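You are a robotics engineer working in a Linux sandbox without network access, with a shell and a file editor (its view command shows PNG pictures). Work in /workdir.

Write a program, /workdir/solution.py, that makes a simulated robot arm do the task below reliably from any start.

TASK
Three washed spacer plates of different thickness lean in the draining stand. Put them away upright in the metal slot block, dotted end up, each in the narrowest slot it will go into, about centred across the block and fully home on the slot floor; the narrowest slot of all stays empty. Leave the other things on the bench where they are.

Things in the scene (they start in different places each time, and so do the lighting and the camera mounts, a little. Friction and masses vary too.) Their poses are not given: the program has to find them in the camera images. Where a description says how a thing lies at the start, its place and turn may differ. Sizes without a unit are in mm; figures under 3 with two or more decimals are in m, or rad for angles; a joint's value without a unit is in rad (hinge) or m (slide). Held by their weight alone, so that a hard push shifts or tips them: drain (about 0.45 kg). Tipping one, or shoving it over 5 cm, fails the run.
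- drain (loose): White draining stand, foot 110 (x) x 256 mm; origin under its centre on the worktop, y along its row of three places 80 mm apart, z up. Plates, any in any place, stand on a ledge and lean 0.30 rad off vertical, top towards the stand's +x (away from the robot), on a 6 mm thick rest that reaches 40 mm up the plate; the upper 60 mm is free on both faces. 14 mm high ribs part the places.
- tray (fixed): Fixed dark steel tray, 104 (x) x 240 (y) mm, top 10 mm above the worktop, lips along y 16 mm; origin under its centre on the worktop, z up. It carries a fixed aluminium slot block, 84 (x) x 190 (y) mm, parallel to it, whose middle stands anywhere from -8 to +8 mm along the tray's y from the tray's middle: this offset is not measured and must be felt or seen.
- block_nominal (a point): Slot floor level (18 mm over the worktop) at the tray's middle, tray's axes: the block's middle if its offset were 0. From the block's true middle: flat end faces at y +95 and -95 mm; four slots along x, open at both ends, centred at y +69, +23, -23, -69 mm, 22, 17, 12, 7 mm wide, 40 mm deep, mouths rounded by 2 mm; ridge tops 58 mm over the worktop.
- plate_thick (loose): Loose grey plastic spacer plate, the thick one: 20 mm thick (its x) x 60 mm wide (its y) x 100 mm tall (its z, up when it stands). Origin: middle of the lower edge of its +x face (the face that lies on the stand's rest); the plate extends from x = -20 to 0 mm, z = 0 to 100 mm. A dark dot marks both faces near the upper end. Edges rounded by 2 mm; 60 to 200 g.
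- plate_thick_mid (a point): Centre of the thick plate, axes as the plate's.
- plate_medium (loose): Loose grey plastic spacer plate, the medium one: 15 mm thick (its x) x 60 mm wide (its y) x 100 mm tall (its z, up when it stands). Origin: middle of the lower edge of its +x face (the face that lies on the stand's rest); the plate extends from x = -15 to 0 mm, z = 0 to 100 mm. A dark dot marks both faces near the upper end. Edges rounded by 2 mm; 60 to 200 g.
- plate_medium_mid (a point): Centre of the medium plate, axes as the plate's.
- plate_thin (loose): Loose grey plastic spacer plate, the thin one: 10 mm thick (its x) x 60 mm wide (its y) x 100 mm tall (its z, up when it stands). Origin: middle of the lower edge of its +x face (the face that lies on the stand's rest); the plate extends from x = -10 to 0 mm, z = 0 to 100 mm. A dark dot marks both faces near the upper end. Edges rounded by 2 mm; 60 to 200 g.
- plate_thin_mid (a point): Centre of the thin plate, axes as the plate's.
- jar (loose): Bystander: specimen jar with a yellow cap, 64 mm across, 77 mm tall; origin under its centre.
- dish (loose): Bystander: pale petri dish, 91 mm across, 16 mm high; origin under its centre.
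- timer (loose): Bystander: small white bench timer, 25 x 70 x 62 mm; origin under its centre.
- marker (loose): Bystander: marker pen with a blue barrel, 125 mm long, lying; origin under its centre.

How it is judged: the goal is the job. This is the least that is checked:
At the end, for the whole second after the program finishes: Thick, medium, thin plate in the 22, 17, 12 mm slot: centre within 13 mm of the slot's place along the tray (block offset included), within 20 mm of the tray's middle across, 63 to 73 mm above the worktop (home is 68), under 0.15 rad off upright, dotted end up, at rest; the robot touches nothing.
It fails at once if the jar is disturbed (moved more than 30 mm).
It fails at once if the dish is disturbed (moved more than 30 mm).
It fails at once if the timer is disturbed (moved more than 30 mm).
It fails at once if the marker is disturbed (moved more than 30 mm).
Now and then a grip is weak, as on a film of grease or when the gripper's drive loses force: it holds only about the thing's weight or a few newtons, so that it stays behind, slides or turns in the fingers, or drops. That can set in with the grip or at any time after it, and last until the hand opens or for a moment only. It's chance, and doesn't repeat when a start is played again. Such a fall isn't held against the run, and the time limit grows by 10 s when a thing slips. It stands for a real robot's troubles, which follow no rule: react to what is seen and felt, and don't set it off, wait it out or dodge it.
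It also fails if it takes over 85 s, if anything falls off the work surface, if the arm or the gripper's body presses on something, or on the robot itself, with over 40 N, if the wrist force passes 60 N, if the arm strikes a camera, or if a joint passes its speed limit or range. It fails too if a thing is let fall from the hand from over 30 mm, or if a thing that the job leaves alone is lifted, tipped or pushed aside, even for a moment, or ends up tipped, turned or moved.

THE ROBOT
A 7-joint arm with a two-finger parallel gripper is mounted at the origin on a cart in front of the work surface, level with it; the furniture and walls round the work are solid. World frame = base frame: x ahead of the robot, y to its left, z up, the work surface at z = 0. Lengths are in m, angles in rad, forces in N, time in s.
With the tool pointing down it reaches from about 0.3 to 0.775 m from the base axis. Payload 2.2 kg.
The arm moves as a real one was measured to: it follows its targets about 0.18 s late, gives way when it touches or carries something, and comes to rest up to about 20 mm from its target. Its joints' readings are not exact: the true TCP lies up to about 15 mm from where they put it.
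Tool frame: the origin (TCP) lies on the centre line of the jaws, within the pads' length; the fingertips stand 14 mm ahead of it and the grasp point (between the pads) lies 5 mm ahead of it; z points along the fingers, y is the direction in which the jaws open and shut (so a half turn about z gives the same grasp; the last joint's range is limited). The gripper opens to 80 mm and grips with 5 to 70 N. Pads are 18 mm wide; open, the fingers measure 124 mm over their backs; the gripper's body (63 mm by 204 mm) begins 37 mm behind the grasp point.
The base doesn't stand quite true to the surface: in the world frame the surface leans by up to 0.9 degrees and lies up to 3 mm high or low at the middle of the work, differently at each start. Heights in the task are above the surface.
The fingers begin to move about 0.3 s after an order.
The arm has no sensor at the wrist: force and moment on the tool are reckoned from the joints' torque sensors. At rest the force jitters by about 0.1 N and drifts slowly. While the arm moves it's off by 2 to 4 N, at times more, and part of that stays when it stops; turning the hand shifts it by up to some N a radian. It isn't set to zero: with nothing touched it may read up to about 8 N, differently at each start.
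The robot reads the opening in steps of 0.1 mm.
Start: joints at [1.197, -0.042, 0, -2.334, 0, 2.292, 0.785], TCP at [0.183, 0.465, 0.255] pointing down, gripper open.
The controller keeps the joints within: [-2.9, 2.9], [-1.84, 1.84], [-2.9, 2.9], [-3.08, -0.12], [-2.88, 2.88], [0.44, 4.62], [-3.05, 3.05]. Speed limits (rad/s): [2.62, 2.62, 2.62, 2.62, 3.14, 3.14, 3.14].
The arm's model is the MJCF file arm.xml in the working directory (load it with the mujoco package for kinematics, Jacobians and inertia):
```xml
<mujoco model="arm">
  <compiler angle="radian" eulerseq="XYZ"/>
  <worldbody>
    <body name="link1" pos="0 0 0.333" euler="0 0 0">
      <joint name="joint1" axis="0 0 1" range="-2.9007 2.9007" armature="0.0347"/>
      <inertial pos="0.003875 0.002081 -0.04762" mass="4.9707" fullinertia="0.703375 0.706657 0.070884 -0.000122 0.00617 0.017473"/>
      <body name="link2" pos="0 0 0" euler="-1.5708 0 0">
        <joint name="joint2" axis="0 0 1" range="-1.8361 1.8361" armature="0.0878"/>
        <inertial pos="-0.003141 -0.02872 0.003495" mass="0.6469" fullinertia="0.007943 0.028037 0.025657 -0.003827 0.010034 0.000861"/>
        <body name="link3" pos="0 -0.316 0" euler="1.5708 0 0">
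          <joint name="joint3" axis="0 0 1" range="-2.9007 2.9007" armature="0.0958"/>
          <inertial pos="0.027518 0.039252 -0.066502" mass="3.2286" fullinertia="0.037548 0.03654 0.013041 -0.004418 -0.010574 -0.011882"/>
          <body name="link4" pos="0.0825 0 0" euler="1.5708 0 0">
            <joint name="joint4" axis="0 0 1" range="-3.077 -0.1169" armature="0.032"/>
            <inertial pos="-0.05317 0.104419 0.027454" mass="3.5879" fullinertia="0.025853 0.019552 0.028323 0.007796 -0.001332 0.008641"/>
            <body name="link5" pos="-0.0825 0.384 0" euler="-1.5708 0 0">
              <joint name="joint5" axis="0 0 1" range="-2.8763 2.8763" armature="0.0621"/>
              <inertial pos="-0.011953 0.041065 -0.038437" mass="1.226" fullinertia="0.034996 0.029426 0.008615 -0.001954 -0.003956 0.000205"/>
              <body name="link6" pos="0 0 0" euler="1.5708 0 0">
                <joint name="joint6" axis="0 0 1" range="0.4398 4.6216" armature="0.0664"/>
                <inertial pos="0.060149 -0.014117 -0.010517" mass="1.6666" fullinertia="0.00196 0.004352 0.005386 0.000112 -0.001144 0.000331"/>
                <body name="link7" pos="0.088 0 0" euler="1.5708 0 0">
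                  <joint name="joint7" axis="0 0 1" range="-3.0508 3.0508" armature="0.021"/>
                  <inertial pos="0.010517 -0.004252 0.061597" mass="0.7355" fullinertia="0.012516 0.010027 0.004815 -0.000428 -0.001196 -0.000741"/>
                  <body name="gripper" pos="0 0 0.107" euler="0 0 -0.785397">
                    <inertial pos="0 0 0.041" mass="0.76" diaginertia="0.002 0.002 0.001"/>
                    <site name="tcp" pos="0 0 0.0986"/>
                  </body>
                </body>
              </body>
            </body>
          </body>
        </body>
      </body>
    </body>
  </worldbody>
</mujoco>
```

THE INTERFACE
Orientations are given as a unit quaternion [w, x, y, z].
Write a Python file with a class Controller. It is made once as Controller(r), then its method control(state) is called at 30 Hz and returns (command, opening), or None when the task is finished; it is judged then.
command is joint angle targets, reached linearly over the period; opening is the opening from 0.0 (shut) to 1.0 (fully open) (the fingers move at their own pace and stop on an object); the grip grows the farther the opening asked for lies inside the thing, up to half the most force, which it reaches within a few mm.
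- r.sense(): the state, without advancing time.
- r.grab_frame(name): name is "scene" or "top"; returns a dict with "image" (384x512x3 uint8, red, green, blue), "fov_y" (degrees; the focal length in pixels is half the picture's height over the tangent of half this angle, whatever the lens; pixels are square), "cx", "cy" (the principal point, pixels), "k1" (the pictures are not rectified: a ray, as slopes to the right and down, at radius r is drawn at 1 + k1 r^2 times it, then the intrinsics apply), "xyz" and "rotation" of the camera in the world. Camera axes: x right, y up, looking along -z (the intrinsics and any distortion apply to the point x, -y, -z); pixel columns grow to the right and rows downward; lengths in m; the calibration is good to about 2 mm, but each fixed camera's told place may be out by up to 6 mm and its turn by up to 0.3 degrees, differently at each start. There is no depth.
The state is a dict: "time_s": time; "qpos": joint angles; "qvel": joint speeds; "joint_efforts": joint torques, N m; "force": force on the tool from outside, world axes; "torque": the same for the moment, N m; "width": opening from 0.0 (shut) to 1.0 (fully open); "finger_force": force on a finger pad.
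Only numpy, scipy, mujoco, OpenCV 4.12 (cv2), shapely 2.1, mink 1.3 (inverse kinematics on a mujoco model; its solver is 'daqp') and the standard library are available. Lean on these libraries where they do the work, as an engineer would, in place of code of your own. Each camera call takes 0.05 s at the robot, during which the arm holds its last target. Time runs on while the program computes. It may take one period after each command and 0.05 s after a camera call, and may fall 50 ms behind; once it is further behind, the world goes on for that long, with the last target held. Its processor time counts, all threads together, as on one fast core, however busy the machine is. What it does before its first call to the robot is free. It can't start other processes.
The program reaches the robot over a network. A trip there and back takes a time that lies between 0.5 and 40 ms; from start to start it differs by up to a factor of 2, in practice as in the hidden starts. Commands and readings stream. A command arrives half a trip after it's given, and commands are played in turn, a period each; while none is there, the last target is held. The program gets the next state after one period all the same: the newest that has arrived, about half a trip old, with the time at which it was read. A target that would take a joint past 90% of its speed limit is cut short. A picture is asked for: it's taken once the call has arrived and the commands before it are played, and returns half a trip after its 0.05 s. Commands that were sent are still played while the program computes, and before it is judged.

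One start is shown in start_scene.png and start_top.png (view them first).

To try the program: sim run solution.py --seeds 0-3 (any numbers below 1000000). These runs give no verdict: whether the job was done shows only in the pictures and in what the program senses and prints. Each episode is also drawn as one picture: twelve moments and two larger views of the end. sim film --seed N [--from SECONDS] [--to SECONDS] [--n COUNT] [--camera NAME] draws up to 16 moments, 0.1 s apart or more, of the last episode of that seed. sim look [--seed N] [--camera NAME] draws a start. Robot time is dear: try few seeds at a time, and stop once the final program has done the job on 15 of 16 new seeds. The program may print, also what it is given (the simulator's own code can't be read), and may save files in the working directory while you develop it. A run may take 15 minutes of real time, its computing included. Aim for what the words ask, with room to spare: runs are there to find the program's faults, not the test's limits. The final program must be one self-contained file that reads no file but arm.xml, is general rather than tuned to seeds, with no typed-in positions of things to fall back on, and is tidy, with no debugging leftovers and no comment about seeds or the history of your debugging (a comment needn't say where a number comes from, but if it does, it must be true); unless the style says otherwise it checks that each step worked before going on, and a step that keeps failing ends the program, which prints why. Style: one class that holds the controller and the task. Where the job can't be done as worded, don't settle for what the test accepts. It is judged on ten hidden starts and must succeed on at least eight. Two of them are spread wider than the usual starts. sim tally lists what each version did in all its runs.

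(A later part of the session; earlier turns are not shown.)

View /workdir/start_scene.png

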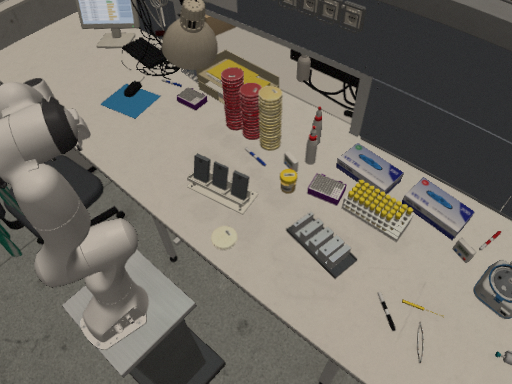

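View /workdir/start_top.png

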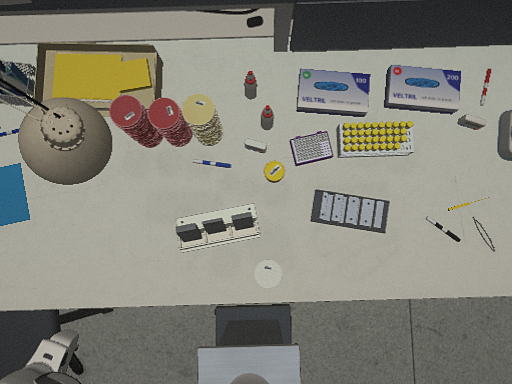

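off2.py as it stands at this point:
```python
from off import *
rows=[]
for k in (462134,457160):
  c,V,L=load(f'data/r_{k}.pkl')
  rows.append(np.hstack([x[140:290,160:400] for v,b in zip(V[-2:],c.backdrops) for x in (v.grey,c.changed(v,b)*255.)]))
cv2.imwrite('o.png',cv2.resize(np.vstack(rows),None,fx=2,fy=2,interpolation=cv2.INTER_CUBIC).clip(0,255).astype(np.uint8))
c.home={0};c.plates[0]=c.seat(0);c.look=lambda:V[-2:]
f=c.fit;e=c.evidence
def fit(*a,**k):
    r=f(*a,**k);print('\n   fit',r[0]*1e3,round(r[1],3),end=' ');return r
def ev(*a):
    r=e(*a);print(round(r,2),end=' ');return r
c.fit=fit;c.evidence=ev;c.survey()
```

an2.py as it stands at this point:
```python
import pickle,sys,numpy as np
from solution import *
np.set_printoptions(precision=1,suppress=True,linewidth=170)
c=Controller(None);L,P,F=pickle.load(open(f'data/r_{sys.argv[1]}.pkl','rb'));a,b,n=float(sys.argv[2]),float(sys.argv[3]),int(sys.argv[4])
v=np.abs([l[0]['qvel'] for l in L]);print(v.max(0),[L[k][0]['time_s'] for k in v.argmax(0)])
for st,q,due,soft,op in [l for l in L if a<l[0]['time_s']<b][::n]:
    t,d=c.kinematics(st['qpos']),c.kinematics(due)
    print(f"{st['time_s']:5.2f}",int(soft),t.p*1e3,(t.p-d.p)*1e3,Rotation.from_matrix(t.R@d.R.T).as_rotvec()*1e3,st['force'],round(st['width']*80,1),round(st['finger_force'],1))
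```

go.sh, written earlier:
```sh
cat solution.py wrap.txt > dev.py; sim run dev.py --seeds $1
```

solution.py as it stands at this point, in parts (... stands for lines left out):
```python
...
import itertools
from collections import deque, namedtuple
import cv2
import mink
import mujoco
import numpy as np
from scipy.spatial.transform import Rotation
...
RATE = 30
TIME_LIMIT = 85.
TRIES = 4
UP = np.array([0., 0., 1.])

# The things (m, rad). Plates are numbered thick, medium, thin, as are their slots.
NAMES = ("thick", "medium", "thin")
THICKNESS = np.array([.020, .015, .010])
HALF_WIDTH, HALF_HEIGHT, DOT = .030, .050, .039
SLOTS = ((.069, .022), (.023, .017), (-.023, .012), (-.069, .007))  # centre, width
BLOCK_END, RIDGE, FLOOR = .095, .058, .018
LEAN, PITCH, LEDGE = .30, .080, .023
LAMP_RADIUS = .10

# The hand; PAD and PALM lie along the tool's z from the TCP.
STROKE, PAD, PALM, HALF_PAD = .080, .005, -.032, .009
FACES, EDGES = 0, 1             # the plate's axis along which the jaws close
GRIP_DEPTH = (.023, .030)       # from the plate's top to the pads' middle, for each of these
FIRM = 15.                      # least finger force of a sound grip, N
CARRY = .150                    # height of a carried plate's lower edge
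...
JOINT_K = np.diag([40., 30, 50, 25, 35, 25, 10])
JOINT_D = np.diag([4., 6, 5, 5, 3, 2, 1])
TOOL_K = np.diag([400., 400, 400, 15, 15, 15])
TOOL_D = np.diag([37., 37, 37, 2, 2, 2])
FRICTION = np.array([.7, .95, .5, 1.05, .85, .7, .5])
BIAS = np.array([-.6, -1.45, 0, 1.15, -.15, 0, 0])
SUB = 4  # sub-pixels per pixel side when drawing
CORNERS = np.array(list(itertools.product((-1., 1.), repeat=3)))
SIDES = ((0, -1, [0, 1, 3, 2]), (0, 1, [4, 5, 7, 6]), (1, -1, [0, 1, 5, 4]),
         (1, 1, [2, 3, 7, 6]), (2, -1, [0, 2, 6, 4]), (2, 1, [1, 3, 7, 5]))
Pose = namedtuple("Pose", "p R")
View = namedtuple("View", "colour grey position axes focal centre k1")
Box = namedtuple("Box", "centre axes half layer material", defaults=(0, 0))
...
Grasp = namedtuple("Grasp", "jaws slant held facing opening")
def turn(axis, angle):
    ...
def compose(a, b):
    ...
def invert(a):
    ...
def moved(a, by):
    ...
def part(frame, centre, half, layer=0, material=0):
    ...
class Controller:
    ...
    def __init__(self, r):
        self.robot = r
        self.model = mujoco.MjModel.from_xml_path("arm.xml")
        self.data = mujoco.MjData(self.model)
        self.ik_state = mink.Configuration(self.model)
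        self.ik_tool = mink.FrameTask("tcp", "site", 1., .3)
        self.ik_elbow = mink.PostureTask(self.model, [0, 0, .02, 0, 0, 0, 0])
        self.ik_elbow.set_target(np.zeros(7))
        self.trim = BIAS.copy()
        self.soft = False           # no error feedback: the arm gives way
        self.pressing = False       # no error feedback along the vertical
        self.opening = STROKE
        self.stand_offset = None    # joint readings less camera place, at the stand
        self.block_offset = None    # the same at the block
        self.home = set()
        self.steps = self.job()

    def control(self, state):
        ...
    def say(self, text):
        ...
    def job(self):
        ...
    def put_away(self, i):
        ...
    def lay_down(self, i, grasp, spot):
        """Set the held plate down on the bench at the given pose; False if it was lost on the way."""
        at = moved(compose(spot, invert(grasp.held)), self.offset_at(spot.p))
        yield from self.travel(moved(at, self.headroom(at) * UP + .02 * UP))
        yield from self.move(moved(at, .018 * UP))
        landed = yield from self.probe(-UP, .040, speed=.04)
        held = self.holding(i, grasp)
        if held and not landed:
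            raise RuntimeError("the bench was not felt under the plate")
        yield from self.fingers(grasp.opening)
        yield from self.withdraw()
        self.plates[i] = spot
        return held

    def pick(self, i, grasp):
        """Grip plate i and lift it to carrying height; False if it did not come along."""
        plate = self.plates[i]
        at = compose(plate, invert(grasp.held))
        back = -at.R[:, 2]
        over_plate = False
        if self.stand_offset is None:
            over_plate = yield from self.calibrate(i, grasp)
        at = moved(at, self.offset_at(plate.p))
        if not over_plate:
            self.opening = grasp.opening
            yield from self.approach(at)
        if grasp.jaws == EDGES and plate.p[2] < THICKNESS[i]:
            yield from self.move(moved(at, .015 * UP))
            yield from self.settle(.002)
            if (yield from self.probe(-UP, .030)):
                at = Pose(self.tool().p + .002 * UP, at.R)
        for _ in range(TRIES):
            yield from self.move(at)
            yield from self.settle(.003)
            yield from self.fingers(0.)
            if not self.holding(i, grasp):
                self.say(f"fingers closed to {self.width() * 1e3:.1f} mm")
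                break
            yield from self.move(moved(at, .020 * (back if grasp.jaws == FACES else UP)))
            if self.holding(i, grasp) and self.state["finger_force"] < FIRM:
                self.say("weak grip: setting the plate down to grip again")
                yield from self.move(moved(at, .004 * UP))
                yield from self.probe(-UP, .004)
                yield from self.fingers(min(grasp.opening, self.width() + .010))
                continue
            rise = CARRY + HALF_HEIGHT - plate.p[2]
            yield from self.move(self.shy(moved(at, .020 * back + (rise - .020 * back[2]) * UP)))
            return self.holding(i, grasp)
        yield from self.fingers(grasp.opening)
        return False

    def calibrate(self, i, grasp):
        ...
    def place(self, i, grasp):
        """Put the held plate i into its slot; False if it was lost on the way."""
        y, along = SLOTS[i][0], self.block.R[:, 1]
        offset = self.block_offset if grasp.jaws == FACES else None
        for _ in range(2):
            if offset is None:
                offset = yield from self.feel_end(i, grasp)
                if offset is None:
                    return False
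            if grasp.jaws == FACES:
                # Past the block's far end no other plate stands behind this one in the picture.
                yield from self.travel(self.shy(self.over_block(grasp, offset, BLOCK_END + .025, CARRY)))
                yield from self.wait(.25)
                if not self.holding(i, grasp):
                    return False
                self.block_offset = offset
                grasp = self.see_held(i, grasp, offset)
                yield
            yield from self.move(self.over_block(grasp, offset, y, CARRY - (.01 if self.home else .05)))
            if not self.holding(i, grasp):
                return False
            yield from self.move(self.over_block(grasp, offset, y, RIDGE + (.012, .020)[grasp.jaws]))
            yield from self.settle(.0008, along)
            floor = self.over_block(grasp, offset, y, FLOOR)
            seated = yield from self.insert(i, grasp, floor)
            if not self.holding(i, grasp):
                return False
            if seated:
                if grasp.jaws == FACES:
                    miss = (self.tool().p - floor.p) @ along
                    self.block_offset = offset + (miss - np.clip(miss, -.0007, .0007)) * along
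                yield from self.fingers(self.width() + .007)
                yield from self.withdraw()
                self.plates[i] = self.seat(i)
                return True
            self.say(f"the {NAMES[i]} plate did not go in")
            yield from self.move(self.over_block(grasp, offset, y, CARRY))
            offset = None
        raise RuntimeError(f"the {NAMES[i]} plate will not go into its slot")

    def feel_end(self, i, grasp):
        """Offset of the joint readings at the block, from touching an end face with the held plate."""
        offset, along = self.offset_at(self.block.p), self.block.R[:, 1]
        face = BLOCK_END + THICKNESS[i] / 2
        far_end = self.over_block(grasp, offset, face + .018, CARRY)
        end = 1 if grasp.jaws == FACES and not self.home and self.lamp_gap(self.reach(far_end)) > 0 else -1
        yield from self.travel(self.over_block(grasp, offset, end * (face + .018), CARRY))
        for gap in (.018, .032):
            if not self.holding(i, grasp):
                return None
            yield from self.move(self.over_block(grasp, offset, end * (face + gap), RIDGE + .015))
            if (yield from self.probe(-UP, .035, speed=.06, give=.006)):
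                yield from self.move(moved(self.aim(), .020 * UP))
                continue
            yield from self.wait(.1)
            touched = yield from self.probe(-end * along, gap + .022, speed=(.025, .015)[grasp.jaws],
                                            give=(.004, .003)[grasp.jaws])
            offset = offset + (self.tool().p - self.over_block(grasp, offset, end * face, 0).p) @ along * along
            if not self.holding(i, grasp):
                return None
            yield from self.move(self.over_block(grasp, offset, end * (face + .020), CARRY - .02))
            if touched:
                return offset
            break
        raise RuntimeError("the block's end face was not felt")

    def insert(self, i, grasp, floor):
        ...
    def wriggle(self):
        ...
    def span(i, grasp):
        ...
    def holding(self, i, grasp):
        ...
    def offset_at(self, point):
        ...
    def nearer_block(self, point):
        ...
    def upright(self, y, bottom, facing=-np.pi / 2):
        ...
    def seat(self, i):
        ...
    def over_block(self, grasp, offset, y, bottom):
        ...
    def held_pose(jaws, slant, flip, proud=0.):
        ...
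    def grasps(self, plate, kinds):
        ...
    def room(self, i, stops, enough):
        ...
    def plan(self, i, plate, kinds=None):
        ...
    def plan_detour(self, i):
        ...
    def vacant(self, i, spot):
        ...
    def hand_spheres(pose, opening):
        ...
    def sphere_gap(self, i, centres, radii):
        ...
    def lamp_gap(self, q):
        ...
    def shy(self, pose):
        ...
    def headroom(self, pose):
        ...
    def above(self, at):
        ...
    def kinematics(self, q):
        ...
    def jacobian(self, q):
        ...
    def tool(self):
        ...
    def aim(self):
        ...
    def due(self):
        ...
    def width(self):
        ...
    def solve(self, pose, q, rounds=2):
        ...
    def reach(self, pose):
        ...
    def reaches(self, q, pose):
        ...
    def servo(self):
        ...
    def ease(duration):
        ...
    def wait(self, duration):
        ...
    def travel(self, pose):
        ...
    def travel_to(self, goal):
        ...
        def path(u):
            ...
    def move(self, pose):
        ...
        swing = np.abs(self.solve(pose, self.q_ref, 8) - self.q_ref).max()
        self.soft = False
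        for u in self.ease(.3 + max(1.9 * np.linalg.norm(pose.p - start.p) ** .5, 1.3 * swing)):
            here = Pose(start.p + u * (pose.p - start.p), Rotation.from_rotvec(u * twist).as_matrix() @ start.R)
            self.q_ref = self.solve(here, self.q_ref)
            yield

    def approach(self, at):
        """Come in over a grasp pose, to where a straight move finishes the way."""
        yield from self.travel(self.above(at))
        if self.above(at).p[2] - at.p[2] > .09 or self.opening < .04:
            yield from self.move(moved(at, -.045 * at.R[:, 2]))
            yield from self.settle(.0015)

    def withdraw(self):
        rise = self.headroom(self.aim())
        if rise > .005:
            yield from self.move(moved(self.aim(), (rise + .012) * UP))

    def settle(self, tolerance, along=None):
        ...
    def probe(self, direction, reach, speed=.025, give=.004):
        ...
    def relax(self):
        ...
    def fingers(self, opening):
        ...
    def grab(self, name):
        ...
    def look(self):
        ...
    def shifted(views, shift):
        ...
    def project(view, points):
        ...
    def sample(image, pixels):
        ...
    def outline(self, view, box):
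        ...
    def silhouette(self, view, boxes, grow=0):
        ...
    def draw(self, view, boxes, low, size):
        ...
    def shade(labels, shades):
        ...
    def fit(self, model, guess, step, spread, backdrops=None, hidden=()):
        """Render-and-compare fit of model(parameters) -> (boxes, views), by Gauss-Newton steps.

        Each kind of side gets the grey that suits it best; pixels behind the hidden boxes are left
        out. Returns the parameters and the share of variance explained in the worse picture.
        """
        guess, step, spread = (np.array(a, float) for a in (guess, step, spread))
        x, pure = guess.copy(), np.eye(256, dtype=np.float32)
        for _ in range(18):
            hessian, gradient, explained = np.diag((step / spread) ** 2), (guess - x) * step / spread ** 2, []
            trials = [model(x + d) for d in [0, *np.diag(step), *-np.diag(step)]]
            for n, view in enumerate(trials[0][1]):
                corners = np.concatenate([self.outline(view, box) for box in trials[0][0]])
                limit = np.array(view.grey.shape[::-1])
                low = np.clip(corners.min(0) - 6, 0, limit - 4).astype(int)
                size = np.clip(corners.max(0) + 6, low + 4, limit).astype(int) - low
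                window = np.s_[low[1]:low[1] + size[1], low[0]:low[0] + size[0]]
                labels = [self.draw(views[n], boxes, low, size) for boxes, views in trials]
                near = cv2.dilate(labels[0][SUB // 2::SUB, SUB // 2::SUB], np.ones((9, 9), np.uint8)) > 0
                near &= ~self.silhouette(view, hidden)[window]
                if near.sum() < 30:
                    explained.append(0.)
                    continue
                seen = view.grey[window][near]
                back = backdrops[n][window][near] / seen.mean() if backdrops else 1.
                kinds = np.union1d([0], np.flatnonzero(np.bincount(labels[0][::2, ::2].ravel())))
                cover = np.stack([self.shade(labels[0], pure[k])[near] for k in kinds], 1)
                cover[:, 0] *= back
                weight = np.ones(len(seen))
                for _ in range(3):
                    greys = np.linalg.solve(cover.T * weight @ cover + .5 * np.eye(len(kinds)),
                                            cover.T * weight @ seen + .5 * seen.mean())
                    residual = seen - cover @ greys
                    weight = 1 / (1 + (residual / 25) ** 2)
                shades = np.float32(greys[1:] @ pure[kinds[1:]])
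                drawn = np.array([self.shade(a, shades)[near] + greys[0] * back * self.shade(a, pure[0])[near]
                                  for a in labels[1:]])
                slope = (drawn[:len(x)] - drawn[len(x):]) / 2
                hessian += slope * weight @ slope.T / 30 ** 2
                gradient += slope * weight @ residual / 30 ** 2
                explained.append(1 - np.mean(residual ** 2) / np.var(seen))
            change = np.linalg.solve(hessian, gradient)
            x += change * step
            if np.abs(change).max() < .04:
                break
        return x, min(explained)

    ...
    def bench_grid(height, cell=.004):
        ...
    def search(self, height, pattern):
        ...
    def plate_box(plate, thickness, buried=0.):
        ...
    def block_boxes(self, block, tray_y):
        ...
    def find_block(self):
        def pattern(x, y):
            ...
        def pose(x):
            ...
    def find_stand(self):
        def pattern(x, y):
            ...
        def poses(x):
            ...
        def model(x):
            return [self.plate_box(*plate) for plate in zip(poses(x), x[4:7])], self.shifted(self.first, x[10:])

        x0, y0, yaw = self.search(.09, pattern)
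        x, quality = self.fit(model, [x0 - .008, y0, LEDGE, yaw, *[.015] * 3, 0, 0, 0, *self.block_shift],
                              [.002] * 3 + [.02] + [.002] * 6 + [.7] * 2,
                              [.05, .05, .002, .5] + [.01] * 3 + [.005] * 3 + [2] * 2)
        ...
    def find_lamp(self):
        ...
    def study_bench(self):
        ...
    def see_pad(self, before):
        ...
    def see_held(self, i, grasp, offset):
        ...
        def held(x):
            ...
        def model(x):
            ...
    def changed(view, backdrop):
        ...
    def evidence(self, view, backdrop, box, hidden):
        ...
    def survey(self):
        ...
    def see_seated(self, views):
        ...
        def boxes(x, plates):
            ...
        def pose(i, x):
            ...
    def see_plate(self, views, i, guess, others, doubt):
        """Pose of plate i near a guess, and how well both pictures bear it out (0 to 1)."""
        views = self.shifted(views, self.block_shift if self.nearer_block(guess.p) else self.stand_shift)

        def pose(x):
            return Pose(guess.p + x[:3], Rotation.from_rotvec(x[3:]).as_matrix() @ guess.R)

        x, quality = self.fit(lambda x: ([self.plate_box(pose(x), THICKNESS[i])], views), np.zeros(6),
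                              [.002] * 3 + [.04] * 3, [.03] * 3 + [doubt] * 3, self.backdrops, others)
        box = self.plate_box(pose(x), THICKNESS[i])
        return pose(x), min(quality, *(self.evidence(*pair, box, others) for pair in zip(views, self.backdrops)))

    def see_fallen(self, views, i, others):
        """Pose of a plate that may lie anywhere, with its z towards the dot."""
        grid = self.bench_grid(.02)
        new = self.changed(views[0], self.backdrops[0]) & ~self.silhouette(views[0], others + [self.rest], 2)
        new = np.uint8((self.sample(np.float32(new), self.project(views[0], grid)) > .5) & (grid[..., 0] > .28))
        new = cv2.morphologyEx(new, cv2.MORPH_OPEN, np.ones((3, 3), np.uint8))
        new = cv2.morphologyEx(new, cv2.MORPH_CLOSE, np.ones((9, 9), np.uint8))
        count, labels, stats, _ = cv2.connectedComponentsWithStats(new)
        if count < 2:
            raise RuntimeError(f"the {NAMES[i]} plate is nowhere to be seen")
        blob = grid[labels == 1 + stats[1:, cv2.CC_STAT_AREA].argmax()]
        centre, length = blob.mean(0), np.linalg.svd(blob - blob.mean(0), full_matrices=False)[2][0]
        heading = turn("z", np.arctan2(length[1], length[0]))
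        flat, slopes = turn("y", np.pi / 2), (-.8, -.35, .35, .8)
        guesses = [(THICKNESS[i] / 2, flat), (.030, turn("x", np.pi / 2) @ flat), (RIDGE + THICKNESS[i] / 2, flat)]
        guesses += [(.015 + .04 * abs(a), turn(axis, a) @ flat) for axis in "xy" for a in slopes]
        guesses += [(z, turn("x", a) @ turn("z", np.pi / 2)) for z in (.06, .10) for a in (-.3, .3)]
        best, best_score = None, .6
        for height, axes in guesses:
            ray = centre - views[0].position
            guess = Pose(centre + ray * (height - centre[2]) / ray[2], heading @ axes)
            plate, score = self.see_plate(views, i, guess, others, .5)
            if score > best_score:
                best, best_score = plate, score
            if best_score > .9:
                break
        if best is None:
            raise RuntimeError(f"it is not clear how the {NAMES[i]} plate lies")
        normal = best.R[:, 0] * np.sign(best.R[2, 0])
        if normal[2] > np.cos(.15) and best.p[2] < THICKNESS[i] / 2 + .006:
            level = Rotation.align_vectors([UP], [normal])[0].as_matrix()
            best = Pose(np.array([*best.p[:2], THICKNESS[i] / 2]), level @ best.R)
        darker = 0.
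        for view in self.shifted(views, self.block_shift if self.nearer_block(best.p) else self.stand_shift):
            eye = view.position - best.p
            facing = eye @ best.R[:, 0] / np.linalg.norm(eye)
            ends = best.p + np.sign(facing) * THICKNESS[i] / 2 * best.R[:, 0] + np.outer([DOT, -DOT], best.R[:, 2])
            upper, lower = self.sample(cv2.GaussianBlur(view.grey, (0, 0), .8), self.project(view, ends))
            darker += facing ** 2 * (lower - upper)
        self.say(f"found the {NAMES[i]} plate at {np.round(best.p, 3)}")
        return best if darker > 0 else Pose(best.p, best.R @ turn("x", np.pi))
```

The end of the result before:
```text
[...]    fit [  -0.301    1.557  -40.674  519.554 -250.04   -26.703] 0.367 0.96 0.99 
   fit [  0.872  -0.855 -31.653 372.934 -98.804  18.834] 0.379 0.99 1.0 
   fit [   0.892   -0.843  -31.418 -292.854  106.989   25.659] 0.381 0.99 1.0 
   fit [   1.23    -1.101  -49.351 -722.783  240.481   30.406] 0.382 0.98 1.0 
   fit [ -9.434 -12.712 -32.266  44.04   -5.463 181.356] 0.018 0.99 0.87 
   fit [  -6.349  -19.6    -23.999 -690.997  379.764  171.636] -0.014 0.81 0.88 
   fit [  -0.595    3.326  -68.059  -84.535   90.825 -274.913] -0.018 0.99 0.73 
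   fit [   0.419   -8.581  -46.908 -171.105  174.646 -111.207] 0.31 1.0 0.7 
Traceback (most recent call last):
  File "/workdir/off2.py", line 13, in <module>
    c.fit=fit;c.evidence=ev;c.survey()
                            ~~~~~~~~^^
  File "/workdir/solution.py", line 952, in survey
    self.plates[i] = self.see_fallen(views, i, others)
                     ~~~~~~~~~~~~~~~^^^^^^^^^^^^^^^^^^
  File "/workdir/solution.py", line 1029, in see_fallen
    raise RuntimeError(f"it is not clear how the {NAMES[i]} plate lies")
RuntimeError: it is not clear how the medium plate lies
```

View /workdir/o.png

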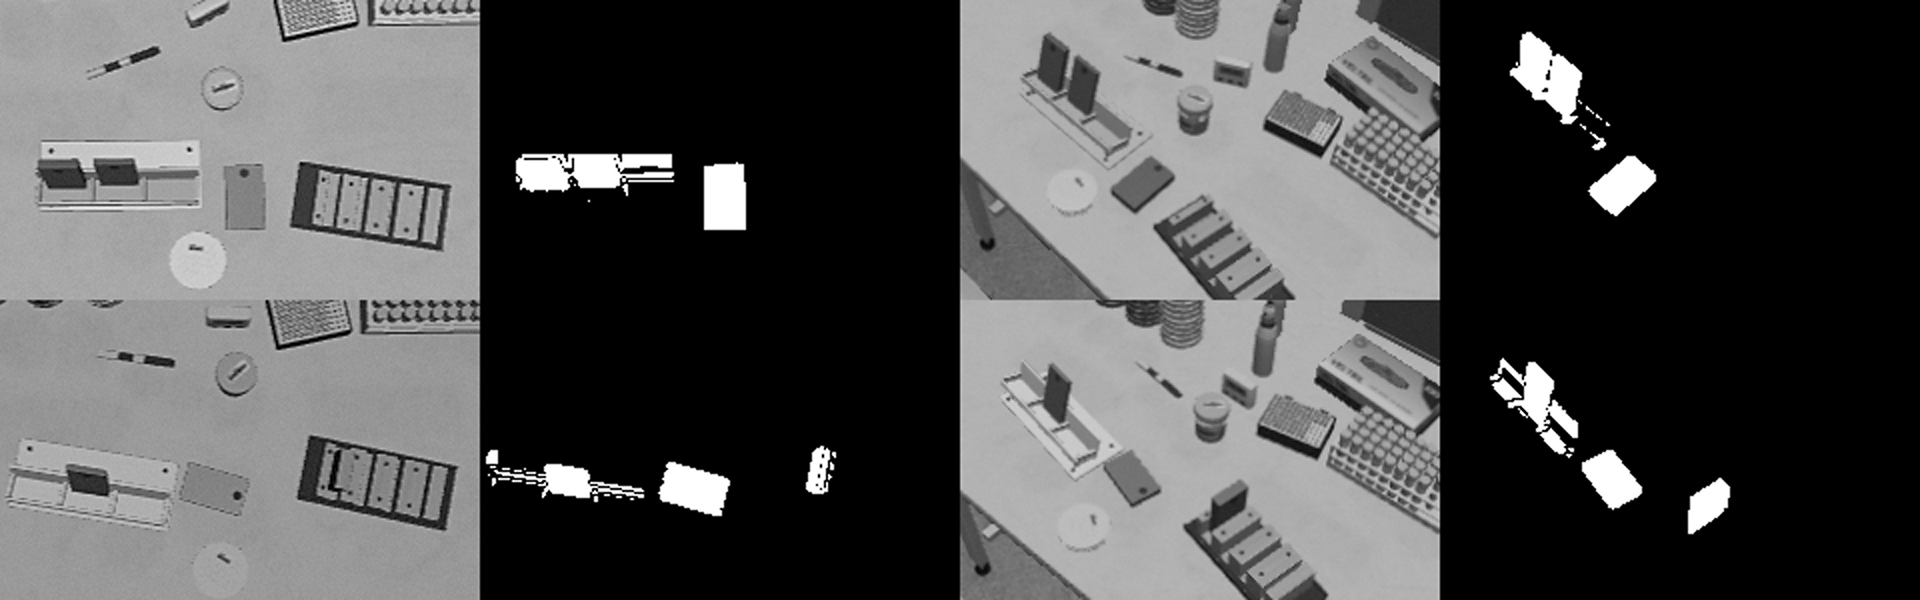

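```bash
cd /workdir; python - <<'E'
s=open('solution.py').read()
s=s.replace("hessian, gradient, explained = np.diag((step / spread) ** 2), (guess - x) * step / spread ** 2, []","hessian, gradient = np.diag((step / spread) ** 2), (guess - x) * step / spread ** 2\n            unexplained = variance = 1.")
s=s.replace("                    explained.append(0.)\n","")
s=s.replace("                explained.append(1 - np.mean(residual ** 2) / np.var(seen))","                unexplained += np.sum(residual ** 2)\n                variance += np.var(seen) * len(seen)")
s=s.replace("return x, min(explained)","return x, 1 - unexplained / variance").replace("the share of variance explained in the worse picture","the share of the pictures' variance that is explained")
s=s.replace("            if best_score > .9:","            if best_score > .85:")
open('solution.py','w').write(s)
E
python off2.py;echo; sh go.sh 5 h.txt;  (cat h1.txt; echo "K=2;YAW=1.4;SHIFT=np.array([0,-0.06,0])") > h.txt; sh go.sh 27 h.txt
```

```text

   fit [  0.35    0.84  -16.567  24.674  -6.284 -20.388  74.259 151.804] 0.821 1.0 0.0 
   fit [  0.362  -1.024 -19.52   17.373] 0.947 0.99   0.0 s  thick plate seen +0 mm off centre, -1 mm off the floor

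   fit [   2.369   -9.755   55.877    4.632 -219.237    5.387] 0.708 0.38 0.35 
   fit [-0.182 -0.353  0.326  7.657  3.67  -6.915] 0.907 1.0 0.99 
   fit [  0.468  -0.461 -10.33   35.272   4.965  20.974] 0.823 0.99 1.0 
   fit [   0.474   -1.51   -30.347  384.903 1295.983  -14.112] 0.731 0.98 1.0 
   fit [   0.831    0.873  -62.092 -159.264   59.527  -36.222] 0.542 0.96 1.0 
   fit [   0.556   -1.876  -48.165 -206.516 -740.289   10.94 ] 0.827 0.97 1.0 
   fit [   0.941   -0.735  -31.593  -66.067 -326.067   14.894] 0.826 0.99 1.0 
   fit [  0.603  -1.506 -30.658 105.441 282.124  13.232] 0.812 1.0 0.99 
   fit [  0.887  -2.209 -48.091 195.254 651.665   0.765] 0.806 0.97 0.99 
   fit [  -0.301    1.557  -40.674  519.554 -250.04   -26.703] 0.457 0.96 0.99 
   fit [  0.872  -0.855 -31.653 372.934 -98.804  18.834] 0.825 0.99 1.0 
   fit [   0.892   -0.843  -31.418 -292.854  106.989   25.659] 0.824 0.99 1.0 
   fit [   1.23    -1.101  -49.351 -722.783  240.481   30.406] 0.824 0.98 1.0 
   fit [ -9.434 -12.712 -32.266  44.04   -5.463 181.356] 0.36 0.99 0.87 
   fit [  -6.349  -19.6    -23.999 -690.997  379.764  171.636] 0.308 0.81 0.88 
   fit [  -0.595    3.326  -68.059  -84.535   90.825 -274.913] 0.208 0.99 0.73 
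   fit [   0.419   -8.581  -46.908 -171.105  174.646 -111.207] 0.313 1.0 0.7   0.0 s  found the medium plate at [ 0.494 -0.063  0.008]

seed 5: ran (73.6 s, 3.3 s of it while the program computed)
  peaks (forces smoothed over 0.04 s; joint_speed as a share of its limit): {'wrist_N': 10.52, 'joint_speed': 0.6}
     15.1 s    held [-0.0036  0.     -0.0155] -0.023 off [ 0.004  -0.0095  0.0153]
     20.0 s  thick plate felt home
     30.4 s  lost the medium plate
     32.7 s  thick plate seen +0 mm off centre, -1 mm off the floor
     32.7 s  found the medium plate at [ 0.495 -0.062  0.008]
     33.9 s    pick 1 -1.57 -1.6 0.080 at [ 0.495 -0.062  0.008] z[-0.28 -0.96 -0.  ]
     41.3 s  fingers closed to 0.4 mm
     42.7 s  lost the medium plate
     45.9 s  thick plate seen +0 mm off centre, -1 mm off the floor
     45.9 s  found the medium plate at [ 0.525 -0.071  0.008]
     47.1 s    pick 1 -1.00 1.6 0.080 at [ 0.525 -0.071  0.008] z[-0.28 -0.96  0.  ]
     54.6 s  fingers closed to 0.4 mm
     56.0 s  lost the medium plate
     59.4 s  thick plate seen +0 mm off centre, -1 mm off the floor
     59.7 s    pick 1 -1.00 1.6 0.080 at [ 0.526 -0.071 -0.004] z[-0.27 -0.96 -0.03]
     67.2 s  fingers closed to 0.4 mm
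     68.6 s  lost the medium plate
     72.0 s  thick plate seen +0 mm off centre, -1 mm off the floor
     72.3 s  giving up: the medium plate is not home after 4 tries
    key 457160
seed 5 drawn, picture: /workdir/pics/film_53_5.png
1 run
seed 27: ran (87.89 s, 2.98 s of it while the program computed)
  peaks (forces smoothed over 0.04 s; joint_speed as a share of its limit): {'wrist_N': 10.5, 'joint_speed': 0.66}
      1.2 s    pick 0 -0.25 -1.6 0.056 at [0.562 0.298 0.069] z[0.3  0.   0.96]
     17.1 s    held [ 0.0033  0.     -0.0151] -0.000 off [ 0.0017 -0.0057  0.0201]
     22.0 s  thick plate felt home
     28.5 s    held [-0.0004  0.     -0.0187] -0.016 off [ 0.0017 -0.0057  0.0201]
     33.7 s  medium plate felt home
     44.4 s  lost the thin plate
     47.0 s  thick plate seen +2 mm off centre, -1 mm off the floor
     47.0 s  medium plate seen +2 mm off centre, -1 mm off the floor
     47.0 s  found the thin plate at [ 0.523 -0.104  0.005]
     47.6 s    pick 1 -1.95 -1.6 0.080 at [ 0.523 -0.104  0.005] z[0.21 0.98 0.  ]
     55.3 s  fingers closed to 0.4 mm
     56.6 s  lost the thin plate
     60.0 s  thick plate seen +2 mm off centre, -1 mm off the floor
     60.0 s  medium plate seen +1 mm off centre, -1 mm off the floor
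     60.6 s    pick 1 -1.95 -1.6 0.080 at [ 0.523 -0.104  0.007] z[0.21 0.98 0.01]
     68.2 s  fingers closed to 0.4 mm
     69.6 s  lost the thin plate
     73.0 s  thick plate seen +2 mm off centre, -1 mm off the floor
     73.0 s  medium plate seen +2 mm off centre, -1 mm off the floor
     73.6 s    pick 1 -1.95 -1.6 0.080 at [ 0.523 -0.104  0.007] z[0.21 0.98 0.01]
     81.2 s  fingers closed to 0.4 mm
     82.6 s  lost the thin plate
     86.0 s  thick plate seen +2 mm off centre, -1 mm off the floor
     86.0 s  medium plate seen +2 mm off centre, -1 mm off the floor
     86.6 s  giving up: the thin plate is not home after 4 tries
    key 454844
seed 27 drawn, picture: /workdir/pics/film_54_27.png
1 run
```

```bash
cd /workdir; python an2.py 454844 49 56 4; python an2.py 457160 36 42 5; sim film --seed 27 --from 50 --to 56 --n 6 --camera scene
```

```text
[1.3 0.7 0.  1.  0.7 1.1 2.1] [58.8167, 2.025, 60.925, 22.825, 39.3, 22.825, 45.7]
49.02 0 [470.7 220.5 207.9] [-1.   3.6  0.4] [-2.2  2.5 10.6] [-4.5 -0.9  0.4] 80.0 0.0
49.15 0 [504.3 142.6 198.3] [-0.2  3.1  0.4] [-2.5  2.9  8.8] [-4.5 -1.3  0. ] 80.0 0.0
49.28 0 [523.7  64.5 189.5] [-0.   2.2  0.5] [-2.8  3.3  6.4] [-5.5  0.5  0.8] 80.0 0.0
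49.42 0 [530.4  -6.7 181.7] [-0.5  1.3  0.6] [-2.9  3.9  4. ] [-6.7 -1.3 -0.4] 80.0 0.0
49.55 0 [528.4 -65.3 175.4] [-1.3  0.7  0.8] [-3.   4.5  1.7] [-7.2 -1.2  0. ] 80.0 0.0
49.68 0 [ 522.6 -108.3  170.8] [-2.2  0.5  1. ] [-2.9  5.  -0.1] [-7.5  1.1  0.4] 80.0 0.0
49.82 0 [ 517.1 -135.3  167.9] [-2.7  0.5  1.2] [-2.6  5.2 -1.3] [-7.   1.5  0.8] 80.0 0.0
49.95 0 [ 514.  -148.1  166.6] [-2.9  0.6  1.4] [-1.7  4.7 -1.1] [-6.9  1.   1.3] 80.0 0.0
50.08 0 [ 513.7 -151.1  166.2] [-2.4  0.9  1.3] [-0.   3.1 -0.4] [-7.1  1.6  1.3] 80.0 0.0
50.22 0 [ 514.1 -151.   165.4] [-2.   1.   1.6] [ 1.5  3.4 -1.6] [-7.2  1.9  1.9] 80.0 0.0
50.35 0 [ 514.4 -151.3  157.6] [-1.8  0.3  3.3] [ 3.7  3.2 -2.9] [-7.1  2.2  3.3] 80.0 0.0
50.48 0 [ 514.5 -151.4  136.4] [-1.9 -0.7  2.6] [ 4.5  3.  -2.5] [-8.   1.9  2.9] 80.0 0.0
50.62 0 [ 514.7 -150.3  108.5] [-2.  -0.7 -0.4] [ 4.3  4.7 -1.5] [-8.2  2.2  0.4] 80.0 0.0
50.75 0 [ 515.3 -148.9   86.5] [-1.5 -0.1 -2.7] [ 3.2  5.3 -0.5] [-7.1  2.2 -1.3] 80.0 0.0
50.88 0 [ 516.  -148.5   78.6] [-0.9 -0.  -2.3] [ 1.7  3.6 -0.6] [-7.   2.3 -0.6] 80.0 0.0
51.02 0 [ 517.  -149.    80.5] [ 0.1 -0.5  0.2] [-0.1 -0.5 -1. ] [-7.3  2.5  0.3] 80.0 0.0
51.15 0 [ 517.4 -149.1   81.4] [ 0.5 -0.8  1.4] [-0.7 -2.1 -1.1] [-7.4  2.7  0.1] 80.0 0.0
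51.28 0 [ 517.1 -147.1   78.4] [-0.3 -1.4  2.5] [ 1.5  0.5 -2.4] [-7.5  1.9  0.7] 80.0 0.0
51.42 0 [ 517.4 -140.8   68. ] [-1.3 -0.8  1.7] [ 2.6  2.3 -2.9] [-7.2  2.1  1. ] 80.0 0.0
51.55 0 [ 518.3 -133.8   56.1] [-1.6  0.6 -1. ] [ 1.1  2.  -1.4] [-6.8  2.5 -0.6] 80.0 0.0
51.68 0 [ 519.4 -131.1   51.2] [-0.9  1.1 -2.4] [-0.   1.9 -0.3] [-7.2  2.3 -0. ] 80.0 0.0
51.82 0 [ 521.5 -132.4   52.6] [ 1.1 -0.3 -0.9] [-1.3 -2.4 -1.5] [-7.3  1.7  1.1] 80.0 0.0
51.95 0 [ 521.8 -132.8   52.8] [ 1.4 -0.6  0.2] [-1.6 -3.1 -2. ] [-7.3  1.9  1.1] 80.0 0.0
52.08 0 [ 520.8 -132.5   50.8] [ 0.4 -0.3  1.3] [-0.5  0.4 -1.8] [-7.4  1.2  0.6] 80.0 0.0
52.22 0 [ 519.2 -132.    47.2] [-1.2  0.2  1. ] [ 1.8  3.9 -0.4] [-6.9  1.6  0.5] 80.0 0.0
52.35 0 [ 518.8 -132.5   43.4] [-1.6 -0.3  0.5] [ 1.7  2.3 -0.2] [-6.4  2.2  0.4] 80.0 0.0
52.48 0 [ 519.2 -133.    39.7] [-1.1 -0.9  0.1] [ 1.2  0.7 -0.3] [-6.6  1.5  0.4] 80.0 0.0
52.62 0 [ 519.8 -132.9   36. ] [-0.5 -0.7 -0.2] [ 0.8  0.9 -0.5] [-7.  1.  0.] 80.0 0.0
52.75 0 [ 520.2 -132.4   32.5] [-0.2 -0.3 -0.3] [ 0.3  1.4 -0.9] [-6.8  1.8  0.9] 80.0 0.0
52.88 0 [ 520.1 -132.5   29.2] [-0.3 -0.3 -0.3] [ 0.   1.1 -1.1] [-6.4  1.7  1.1] 80.0 0.0
53.02 0 [ 519.8 -132.8   26. ] [-0.6 -0.7 -0.2] [ 0.2  0.6 -1. ] [-7.2  1.5  1.1] 80.0 0.0
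53.15 0 [ 519.8 -133.1   22.9] [-0.6 -0.9 -0.6] [ 0.2  0.5 -1. ] [-6.5  0.8  0.2] 80.0 0.0
53.28 0 [ 520.1 -132.9   22.9] [-0.3 -0.8 -0.6] [ 0.1  0.2 -0.7] [-7.1  1.1  0.5] 80.0 0.0
53.42 0 [ 520.1 -132.7   22.9] [-0.2 -0.6 -0.8] [ 0.1  0.1 -0.3] [-6.7  1.2  0.5] 80.0 0.0
53.55 0 [ 521.6 -133.2   25.6] [ 1.3 -1.  -2.1] [-1.6 -4.4 -0.4] [-7.3  1.7 -0.2] 80.0 0.0
53.68 0 [ 523.9 -133.4   33.3] [ 3.6 -1.3 -1.6] [-4.6 -8.3 -1.2] [-8.2  1.9  0.4] 80.0 0.0
53.82 0 [ 523.8 -132.4   38.7] [ 3.5 -0.2  0.4] [-3.1 -5.5 -1.5] [-7.5  1.8  0.7] 80.0 0.0
53.95 0 [ 522.6 -132.    38.6] [2.2 0.2 0.1] [-2.  -3.  -1.7] [-7.8  2.1  0.4] 80.0 0.0
54.08 0 [ 521.5 -132.3   38.1] [ 1.2 -0.2 -0.4] [-1.4 -1.4 -2.9] [-7.8  2.2  0.3] 80.0 0.0
54.22 0 [ 521.5 -132.7   38.1] [ 1.1 -0.5 -0.3] [-1.5 -1.5 -3.5] [-7.8  2.2  0.4] 80.0 0.0
54.35 0 [ 521.7 -132.7   38.5] [ 1.3 -0.6 -0. ] [-1.7 -2.1 -3.5] [-7.8  2.3  0.3] 72.4 0.0
54.48 0 [ 521.7 -132.7   38.6] [ 1.4 -0.6  0.2] [-2.  -2.3 -3.1] [-7.5  2.2  0.6] 59.5 0.0
54.62 0 [ 521.5 -132.6   38.5] [ 1.2 -0.5  0.1] [-1.6 -1.8 -2.8] [-7.5  2.3  0.6] 46.2 0.0
54.75 0 [ 521.3 -132.5   38.4] [ 0.9 -0.4 -0.1] [-1.4 -1.3 -2.8] [-7.7  2.3  0.6] 32.9 0.0
54.88 0 [ 521.3 -132.5   38.5] [ 0.9 -0.4 -0. ] [-1.4 -1.3 -2.7] [-7.5  2.1  0.6] 19.7 0.0
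55.02 0 [ 521.3 -132.5   38.6] [ 0.9 -0.3  0.2] [-1.  -1.3 -2.5] [-7.6  2.3  1. ] 6.4 0.0
55.15 0 [ 521.2 -132.4   38.6] [ 0.9 -0.3  0.2] [-1.1 -1.2 -2.2] [-7.4  2.2  0.8] 0.4 0.0
55.28 0 [ 521.  -132.4   38.5] [ 0.7 -0.2  0.1] [-1.  -0.8 -2.1] [-7.5  2.3  0.6] 0.4 0.0
55.42 0 [ 521.  -132.3   38.5] [ 0.6 -0.2  0. ] [-0.9 -0.7 -2.1] [-7.5  2.5  0.8] 0.4 0.0
55.55 0 [ 521.  -132.3   38.5] [ 0.6 -0.2  0. ] [-0.9 -0.7 -2.1] [-7.2  2.2  0.8] 0.4 0.0
55.68 0 [ 521.  -132.3   38.5] [ 0.6 -0.2  0. ] [-0.9 -0.7 -2.1] [-7.4  2.3  1. ] 5.2 0.0
55.82 0 [ 521.  -132.4   38.5] [ 0.7 -0.2  0.1] [-1.  -0.8 -2.1] [-7.6  2.3  0.8] 17.7 0.0
55.95 0 [ 521.  -132.3   38.6] [ 0.7 -0.2  0.1] [-0.9 -0.7 -1.9] [-7.5  2.3  1. ] 30.9 0.0
[1.3 0.7 0.  0.6 0.7 0.7 1.9] [60.875, 43.2667, 59.875, 1.9333, 70.7417, 43.3, 70.775]
36.03 0 [498.7 -66.8 165.7] [-0.9  1.3  2. ] [ 0.5  2.1 -3.7] [-0.1 -1.9 -0. ] 80.0 0.0
36.20 0 [499.7 -67.5 157.3] [0.2 0.6 4.2] [ 0.1 -0.6 -2.7] [ 0.6 -1.8  0.9] 80.0 0.0
36.37 0 [499.7 -68.  128.3] [0.2 0.1 2.9] [ 0.   0.3 -2.6] [ 0.3 -2.2  0.9] 80.0 0.0
36.53 0 [498.  -67.8  93.2] [-1.6  0.3 -1.4] [ 0.6  5.9 -2.6] [ 0.8 -3.5 -1.3] 80.0 0.0
36.70 0 [498.7 -67.9  75.7] [-0.8  0.2 -2.3] [ 0.4  4.9 -2.5] [ 0.8 -2.7 -1.5] 80.0 0.0
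36.87 0 [500.2 -68.1  76.9] [ 0.6 -0.   0.6] [-0.4 -0.8 -2.6] [ 0.  -2.8 -0.5] 80.0 0.0
37.03 0 [500.4 -68.2  77.4] [ 0.9 -0.1  2. ] [-0.5 -1.9 -2.1] [-0.1 -3.1  0. ] 80.0 0.0
37.20 0 [498.7 -67.9  68.4] [-0.8  0.2  3.1] [-0.1  1.5 -1.7] [-0.  -2.9  0.1] 80.0 0.0
37.37 0 [498.1 -67.9  51. ] [-1.5  0.2 -0. ] [-0.3  1.3 -1.6] [-0.8 -2.6 -1. ] 80.0 0.0
37.53 0 [499.2 -68.   44.3] [-0.4  0.1 -2. ] [-0.4  0.7 -1.6] [-0.3 -3.2 -0.5] 80.0 0.0
37.70 0 [501.  -68.3  46.1] [ 1.4 -0.2 -0. ] [-0.9 -3.6 -1.4] [-0.  -3.1 -0.4] 80.0 0.0
37.87 0 [500.1 -68.4  44.7] [ 0.6 -0.3  1.5] [-0.5 -0.8 -1.5] [ 0.3 -3.1  0.1] 80.0 0.0
38.03 0 [498.7 -68.2  40.5] [-0.9 -0.1  1.5] [ 0.   2.8 -1.5] [ 0.5 -2.5 -0.2] 80.0 0.0
38.20 0 [498.9 -68.1  35.7] [-0.7  0.   0.9] [-0.2  0.7 -1.3] [-0.1 -2.2  0.1] 80.0 0.0
38.37 0 [499.5 -68.2  30.8] [-0.1 -0.1  0.1] [-0.2  0.5 -1.3] [-0.  -2.6 -0.3] 80.0 0.0
38.53 0 [499.8 -68.3  26.4] [ 0.2 -0.1 -0.1] [-0.2  0.7 -1.4] [ 0.2 -2.8 -0.4] 80.0 0.0
38.70 0 [499.6 -68.3  22.4] [-0.  -0.2  0. ] [-0.2 -0.  -1.3] [ 0.1 -3.  -0.5] 80.0 0.0
38.87 0 [499.4 -68.2  18.6] [-0.1 -0.1  0.4] [-0.3 -0.5 -1.2] [-10.5  -1.3  19.6] 80.0 11.5
39.03 0 [499.9 -68.3  18.9] [ 0.3 -0.2  2.6] [-0.5 -1.8 -1.1] [ 0.2 -3.2 -0.1] 80.0 0.0
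39.20 0 [500.  -68.3  18.6] [ 0.4 -0.2  2.3] [-0.5 -1.9 -1.2] [-3.1 -2.8  5.3] 80.0 2.8
39.37 0 [500.7 -68.3  19.8] [ 1.1 -0.2 -0.8] [-0.7 -4.1 -1.1] [-0.5 -2.9 -0.7] 80.0 0.0
39.53 0 [502.8 -68.5  25.8] [ 3.2 -0.4 -3.3] [-1.1 -7.2 -1. ] [ 0.3 -3.  -0.6] 80.0 0.0
39.70 0 [503.  -68.7  29.2] [ 3.4 -0.6 -2.1] [-0.7 -4.1 -1.1] [-0.1 -3.1 -0.5] 80.0 0.0
39.87 0 [502.4 -68.6  29.5] [ 2.8 -0.5 -1.8] [-0.6 -3.2 -0.8] [-0.1 -2.7 -0.6] 80.0 0.0
40.03 0 [502.  -68.5  30.4] [ 2.4 -0.4 -0.9] [-0.7 -3.9 -0.8] [-0.1 -2.9 -0.7] 80.0 0.0
40.20 0 [501.5 -68.4  31. ] [ 1.9 -0.3 -0.3] [-0.6 -3.4 -0.7] [-0.1 -3.  -0.5] 80.0 0.0
40.37 0 [501.  -68.4  31.2] [ 1.5 -0.3 -0.1] [-0.5 -3.  -0.7] [-0.2 -2.9 -0.1] 75.3 0.0
40.53 0 [500.7 -68.3  31.2] [ 1.1 -0.2 -0.1] [-0.4 -2.5 -0.7] [ 0.8 -3.3 -0.8] 59.5 2.8
40.70 0 [501.6 -68.7  33.9] [ 2.1 -0.6  2.6] [-0.9 -5.4 -1. ] [ 0.2 -2.6  0.4] 42.9 0.0
40.87 0 [500.1 -68.4  33.1] [ 0.6 -0.3  1.8] [-0.4 -2.4 -0.9] [ 1.3 -3.1  1.5] 26.3 0.5
41.03 0 [500.1 -68.4  33.1] [ 0.5 -0.3  1.8] [-0.4 -2.3 -0.9] [ 0.2 -3.   0.7] 9.7 0.1
41.20 0 [500.  -68.4  33. ] [ 0.5 -0.3  1.7] [-0.3 -2.1 -0.8] [ 0.5 -3.1  1. ] 0.4 0.2
41.37 0 [500.  -68.4  32.9] [ 0.5 -0.3  1.6] [-0.3 -2.1 -0.8] [ 0.5 -3.1  1.1] 0.4 0.3
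41.53 0 [500.  -68.4  32.9] [ 0.5 -0.3  1.6] [-0.3 -2.1 -0.8] [ 0.7 -3.   1.4] 0.4 0.4
41.70 0 [500.  -68.3  32.9] [ 0.5 -0.2  1.6] [-0.3 -2.  -0.7] [-1.3 -2.8  3.2] 2.6 1.4
41.87 0 [500.1 -68.1  32.9] [0.5 0.1 1.6] [-0.1 -2.1 -0.3] [-2.7 -2.3  8.6] 17.7 4.0
picture: /workdir/pics/part_2_27.png
```

```bash
cd /workdir; python - <<'E'
s=open('solution.py').read()
def rep(a,b):
    global s
    assert a in s,a
    s=s.replace(a,b)
rep(".30, .080, .023",".30, .080, .030")
rep("[.05, .05, .002, .5] + [.01] * 3 + [.005] * 3 + [2] * 2","[.05, .05, .001, .5] + [.01] * 3 + [.005] * 3 + [2] * 2")
rep('''        at = moved(at, self.offset_at(plate.p))
        if not over_plate:
            self.opening = grasp.opening
            yield from self.approach(at)
        if grasp.jaws == EDGES and plate.p[2] < THICKNESS[i]:
            yield from self.move(moved(at, .015 * UP))
            yield from self.settle(.002)
            if (yield from self.probe(-UP, .030)):
                at = Pose(self.tool().p + .002 * UP, at.R)
''','''        self.grip_offset = self.offset_at(plate.p)
        at = moved(at, self.grip_offset)
        if not over_plate:
            self.opening = grasp.opening
            yield from self.travel(self.above(at))
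        if grasp.jaws == EDGES and plate.p[2] < THICKNESS[i]:
            # A plate on the bench leaves no room for error in height: feel for the bench.
            yield from self.move(moved(at, .022 * UP))
            yield from self.settle(.002)
            if (yield from self.probe(-UP, .050, speed=.03)):
                error = (self.tool().p[2] + .002 - at.p[2]) * UP
                at, self.grip_offset = moved(at, error), self.grip_offset + error
        elif not over_plate and (grasp.opening < .04 or self.above(at).p[2] - at.p[2] > .09):
            yield from self.move(moved(at, .045 * back))
            yield from self.settle(.0015)
''')
a=s.index("    def approach(self, at):");b=s.index("    def withdraw(self):");s=s[:a]+s[b:]
rep("self.offset_at(spot.p))","self.grip_offset)")
rep('''        self.plates[i] = spot
''','''        self.plates[i] = spot
''')
rep('''        self.home = set()
''','''        self.grip_offset = None     # the same where the held plate was gripped
        self.home = set()
''')
rep('''        offset, along = self.offset_at(self.block.p), self.block.R[:, 1]
''','''        offset, along = np.r_[self.offset_at(self.block.p)[:2], self.grip_offset[2]], self.block.R[:, 1]
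''')
rep('''            if (yield from self.probe(-UP, .035, speed=.06, give=.006)):
                yield from self.move(moved(self.aim(), .020 * UP))
                continue
''','''            top = self.aim()
            if (yield from self.probe(-UP, .050, speed=.07, give=.007)):
                on_block = top.p[2] - self.tool().p[2] < .035
                yield from self.move(top if on_block else moved(self.aim(), .008 * UP))
                if on_block:
                    continue
''')
rep('''                grasp = self.see_held(i, grasp, offset)
''','''                grasp = self.see_held(i, planned, offset)
''')
rep('''        y, along = SLOTS[i][0], self.block.R[:, 1]
        offset = self''','''        y, along, planned = SLOTS[i][0], self.block.R[:, 1], grasp
        offset = self''')
rep('''                    miss = (self.tool().p - floor.p) @ along
                    self.block_offset = offset + (miss - np.clip(miss, -.0007, .0007)) * along
''','''                    miss = self.tool().p - self.over_block(planned, offset, y, FLOOR).p
                    play = np.clip(miss @ along, -.0007, .0007) * along
                    self.block_offset = offset + np.clip(miss - play, -.015, .015)
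''')
a=s.index("        normal = best.R[:, 0] * np.sign");b=s.index("        darker = 0.");s=s[:a]+s[b:]
rep('''        box = self.plate_box(pose(x), THICKNESS[i])
        return pose(x), min(quality, *(self.evidence(*pair, box, others) for pair in zip(views, self.backdrops)))
''','''        plate = pose(x)
        box = self.plate_box(plate, THICKNESS[i])
        normal = plate.R[:, 0] * np.sign(plate.R[2, 0])
        if normal[2] > np.cos(.15) and plate.p[2] < THICKNESS[i] / 2 + .006:  # flat on the bench
            level = Rotation.align_vectors([UP], [normal])[0].as_matrix()
            plate = Pose(np.r_[plate.p[:2], THICKNESS[i] / 2], level @ plate.R)
        return plate, min(quality, *(self.evidence(*pair, box, others) for pair in zip(views, self.backdrops)))
''')
rep("            if best_score > .85:\n","            if best_score > .85 or (best and best.p[2] == THICKNESS[i] / 2 and best_score > .75):\n")
open('solution.py','w').write(s)
E
sh go.sh 27 h.txt; (cat h1.txt; echo "K=0;YAW=-1.9;SHIFT=np.array([0,0.04,0])") > h.txt; sh go.sh 5 h.txt
```

```text
seed 27: stopped at 85.00 s: out of time (85.0 s, 1.47 s of it while the program computed)
  peaks (forces smoothed over 0.04 s; joint_speed as a share of its limit): {'wrist_N': 14.83, 'joint_speed': 0.66}
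      1.1 s    pick 0 -0.25 -1.6 0.056 at [0.561 0.295 0.08 ] z[0.3  0.   0.96]
     17.4 s    held [ 0.0026  0.     -0.0047] -0.018 off [ 0.0027 -0.006   0.0093]
     22.3 s  thick plate felt home
     28.8 s    held [ 0.0016  0.     -0.0028] -0.011 off [ 0.0034 -0.0063  0.0042]
     32.1 s    wriggle True
     34.8 s  medium plate felt home
     45.3 s  lost the thin plate
     47.9 s  thick plate seen +3 mm off centre, -1 mm off the floor
     47.9 s  medium plate seen +0 mm off centre, -1 mm off the floor
     47.9 s  found the thin plate at [ 0.524 -0.103  0.005]
     48.5 s    pick 1 -1.95 -1.6 0.080 at [ 0.524 -0.103  0.005] z[ 0.2   0.98 -0.  ]
     62.1 s    pick 1 -0.80 1.6 0.080 at [0.42  0.12  0.005] z[ 0. -1.  0.]
     83.1 s    wriggle True
seed 27 drawn, picture: /workdir/pics/film_55_27.png
1 run
seed 5: ran (82.18 s, 1.18 s of it while the program computed)
  peaks (forces smoothed over 0.04 s; joint_speed as a share of its limit): {'wrist_N': 13.24, 'joint_speed': 0.52}
     14.3 s  lost the thick plate
     16.6 s  found the thick plate at [ 0.49  -0.083  0.01 ]
     16.9 s    pick 1 -1.57 -1.6 0.080 at [ 0.49  -0.083  0.01 ] z[-0.29 -0.96  0.  ]
     29.2 s    pick 1 -0.80 -1.6 0.080 at [ 0.5  -0.08  0.01] z[ 0. -1.  0.]
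     49.3 s  thick plate felt home
     61.0 s    held [-0.0021  0.     -0.0009] -0.040 off [ 0.0049 -0.0117  0.0074]
     66.2 s  medium plate felt home
     72.5 s    held [-0.0002  0.     -0.0021] -0.046 off [ 0.0063 -0.012   0.0061]
     77.8 s  thin plate felt home
     80.5 s  thick plate seen +1 mm off centre, -1 mm off the floor
     80.5 s  medium plate seen -1 mm off centre, -1 mm off the floor
     80.5 s  thin plate seen +2 mm off centre, -2 mm off the floor
     80.9 s  all three plates seen home
    key 457160
seed 5 drawn, picture: /workdir/pics/film_56_5.png
1 run
```

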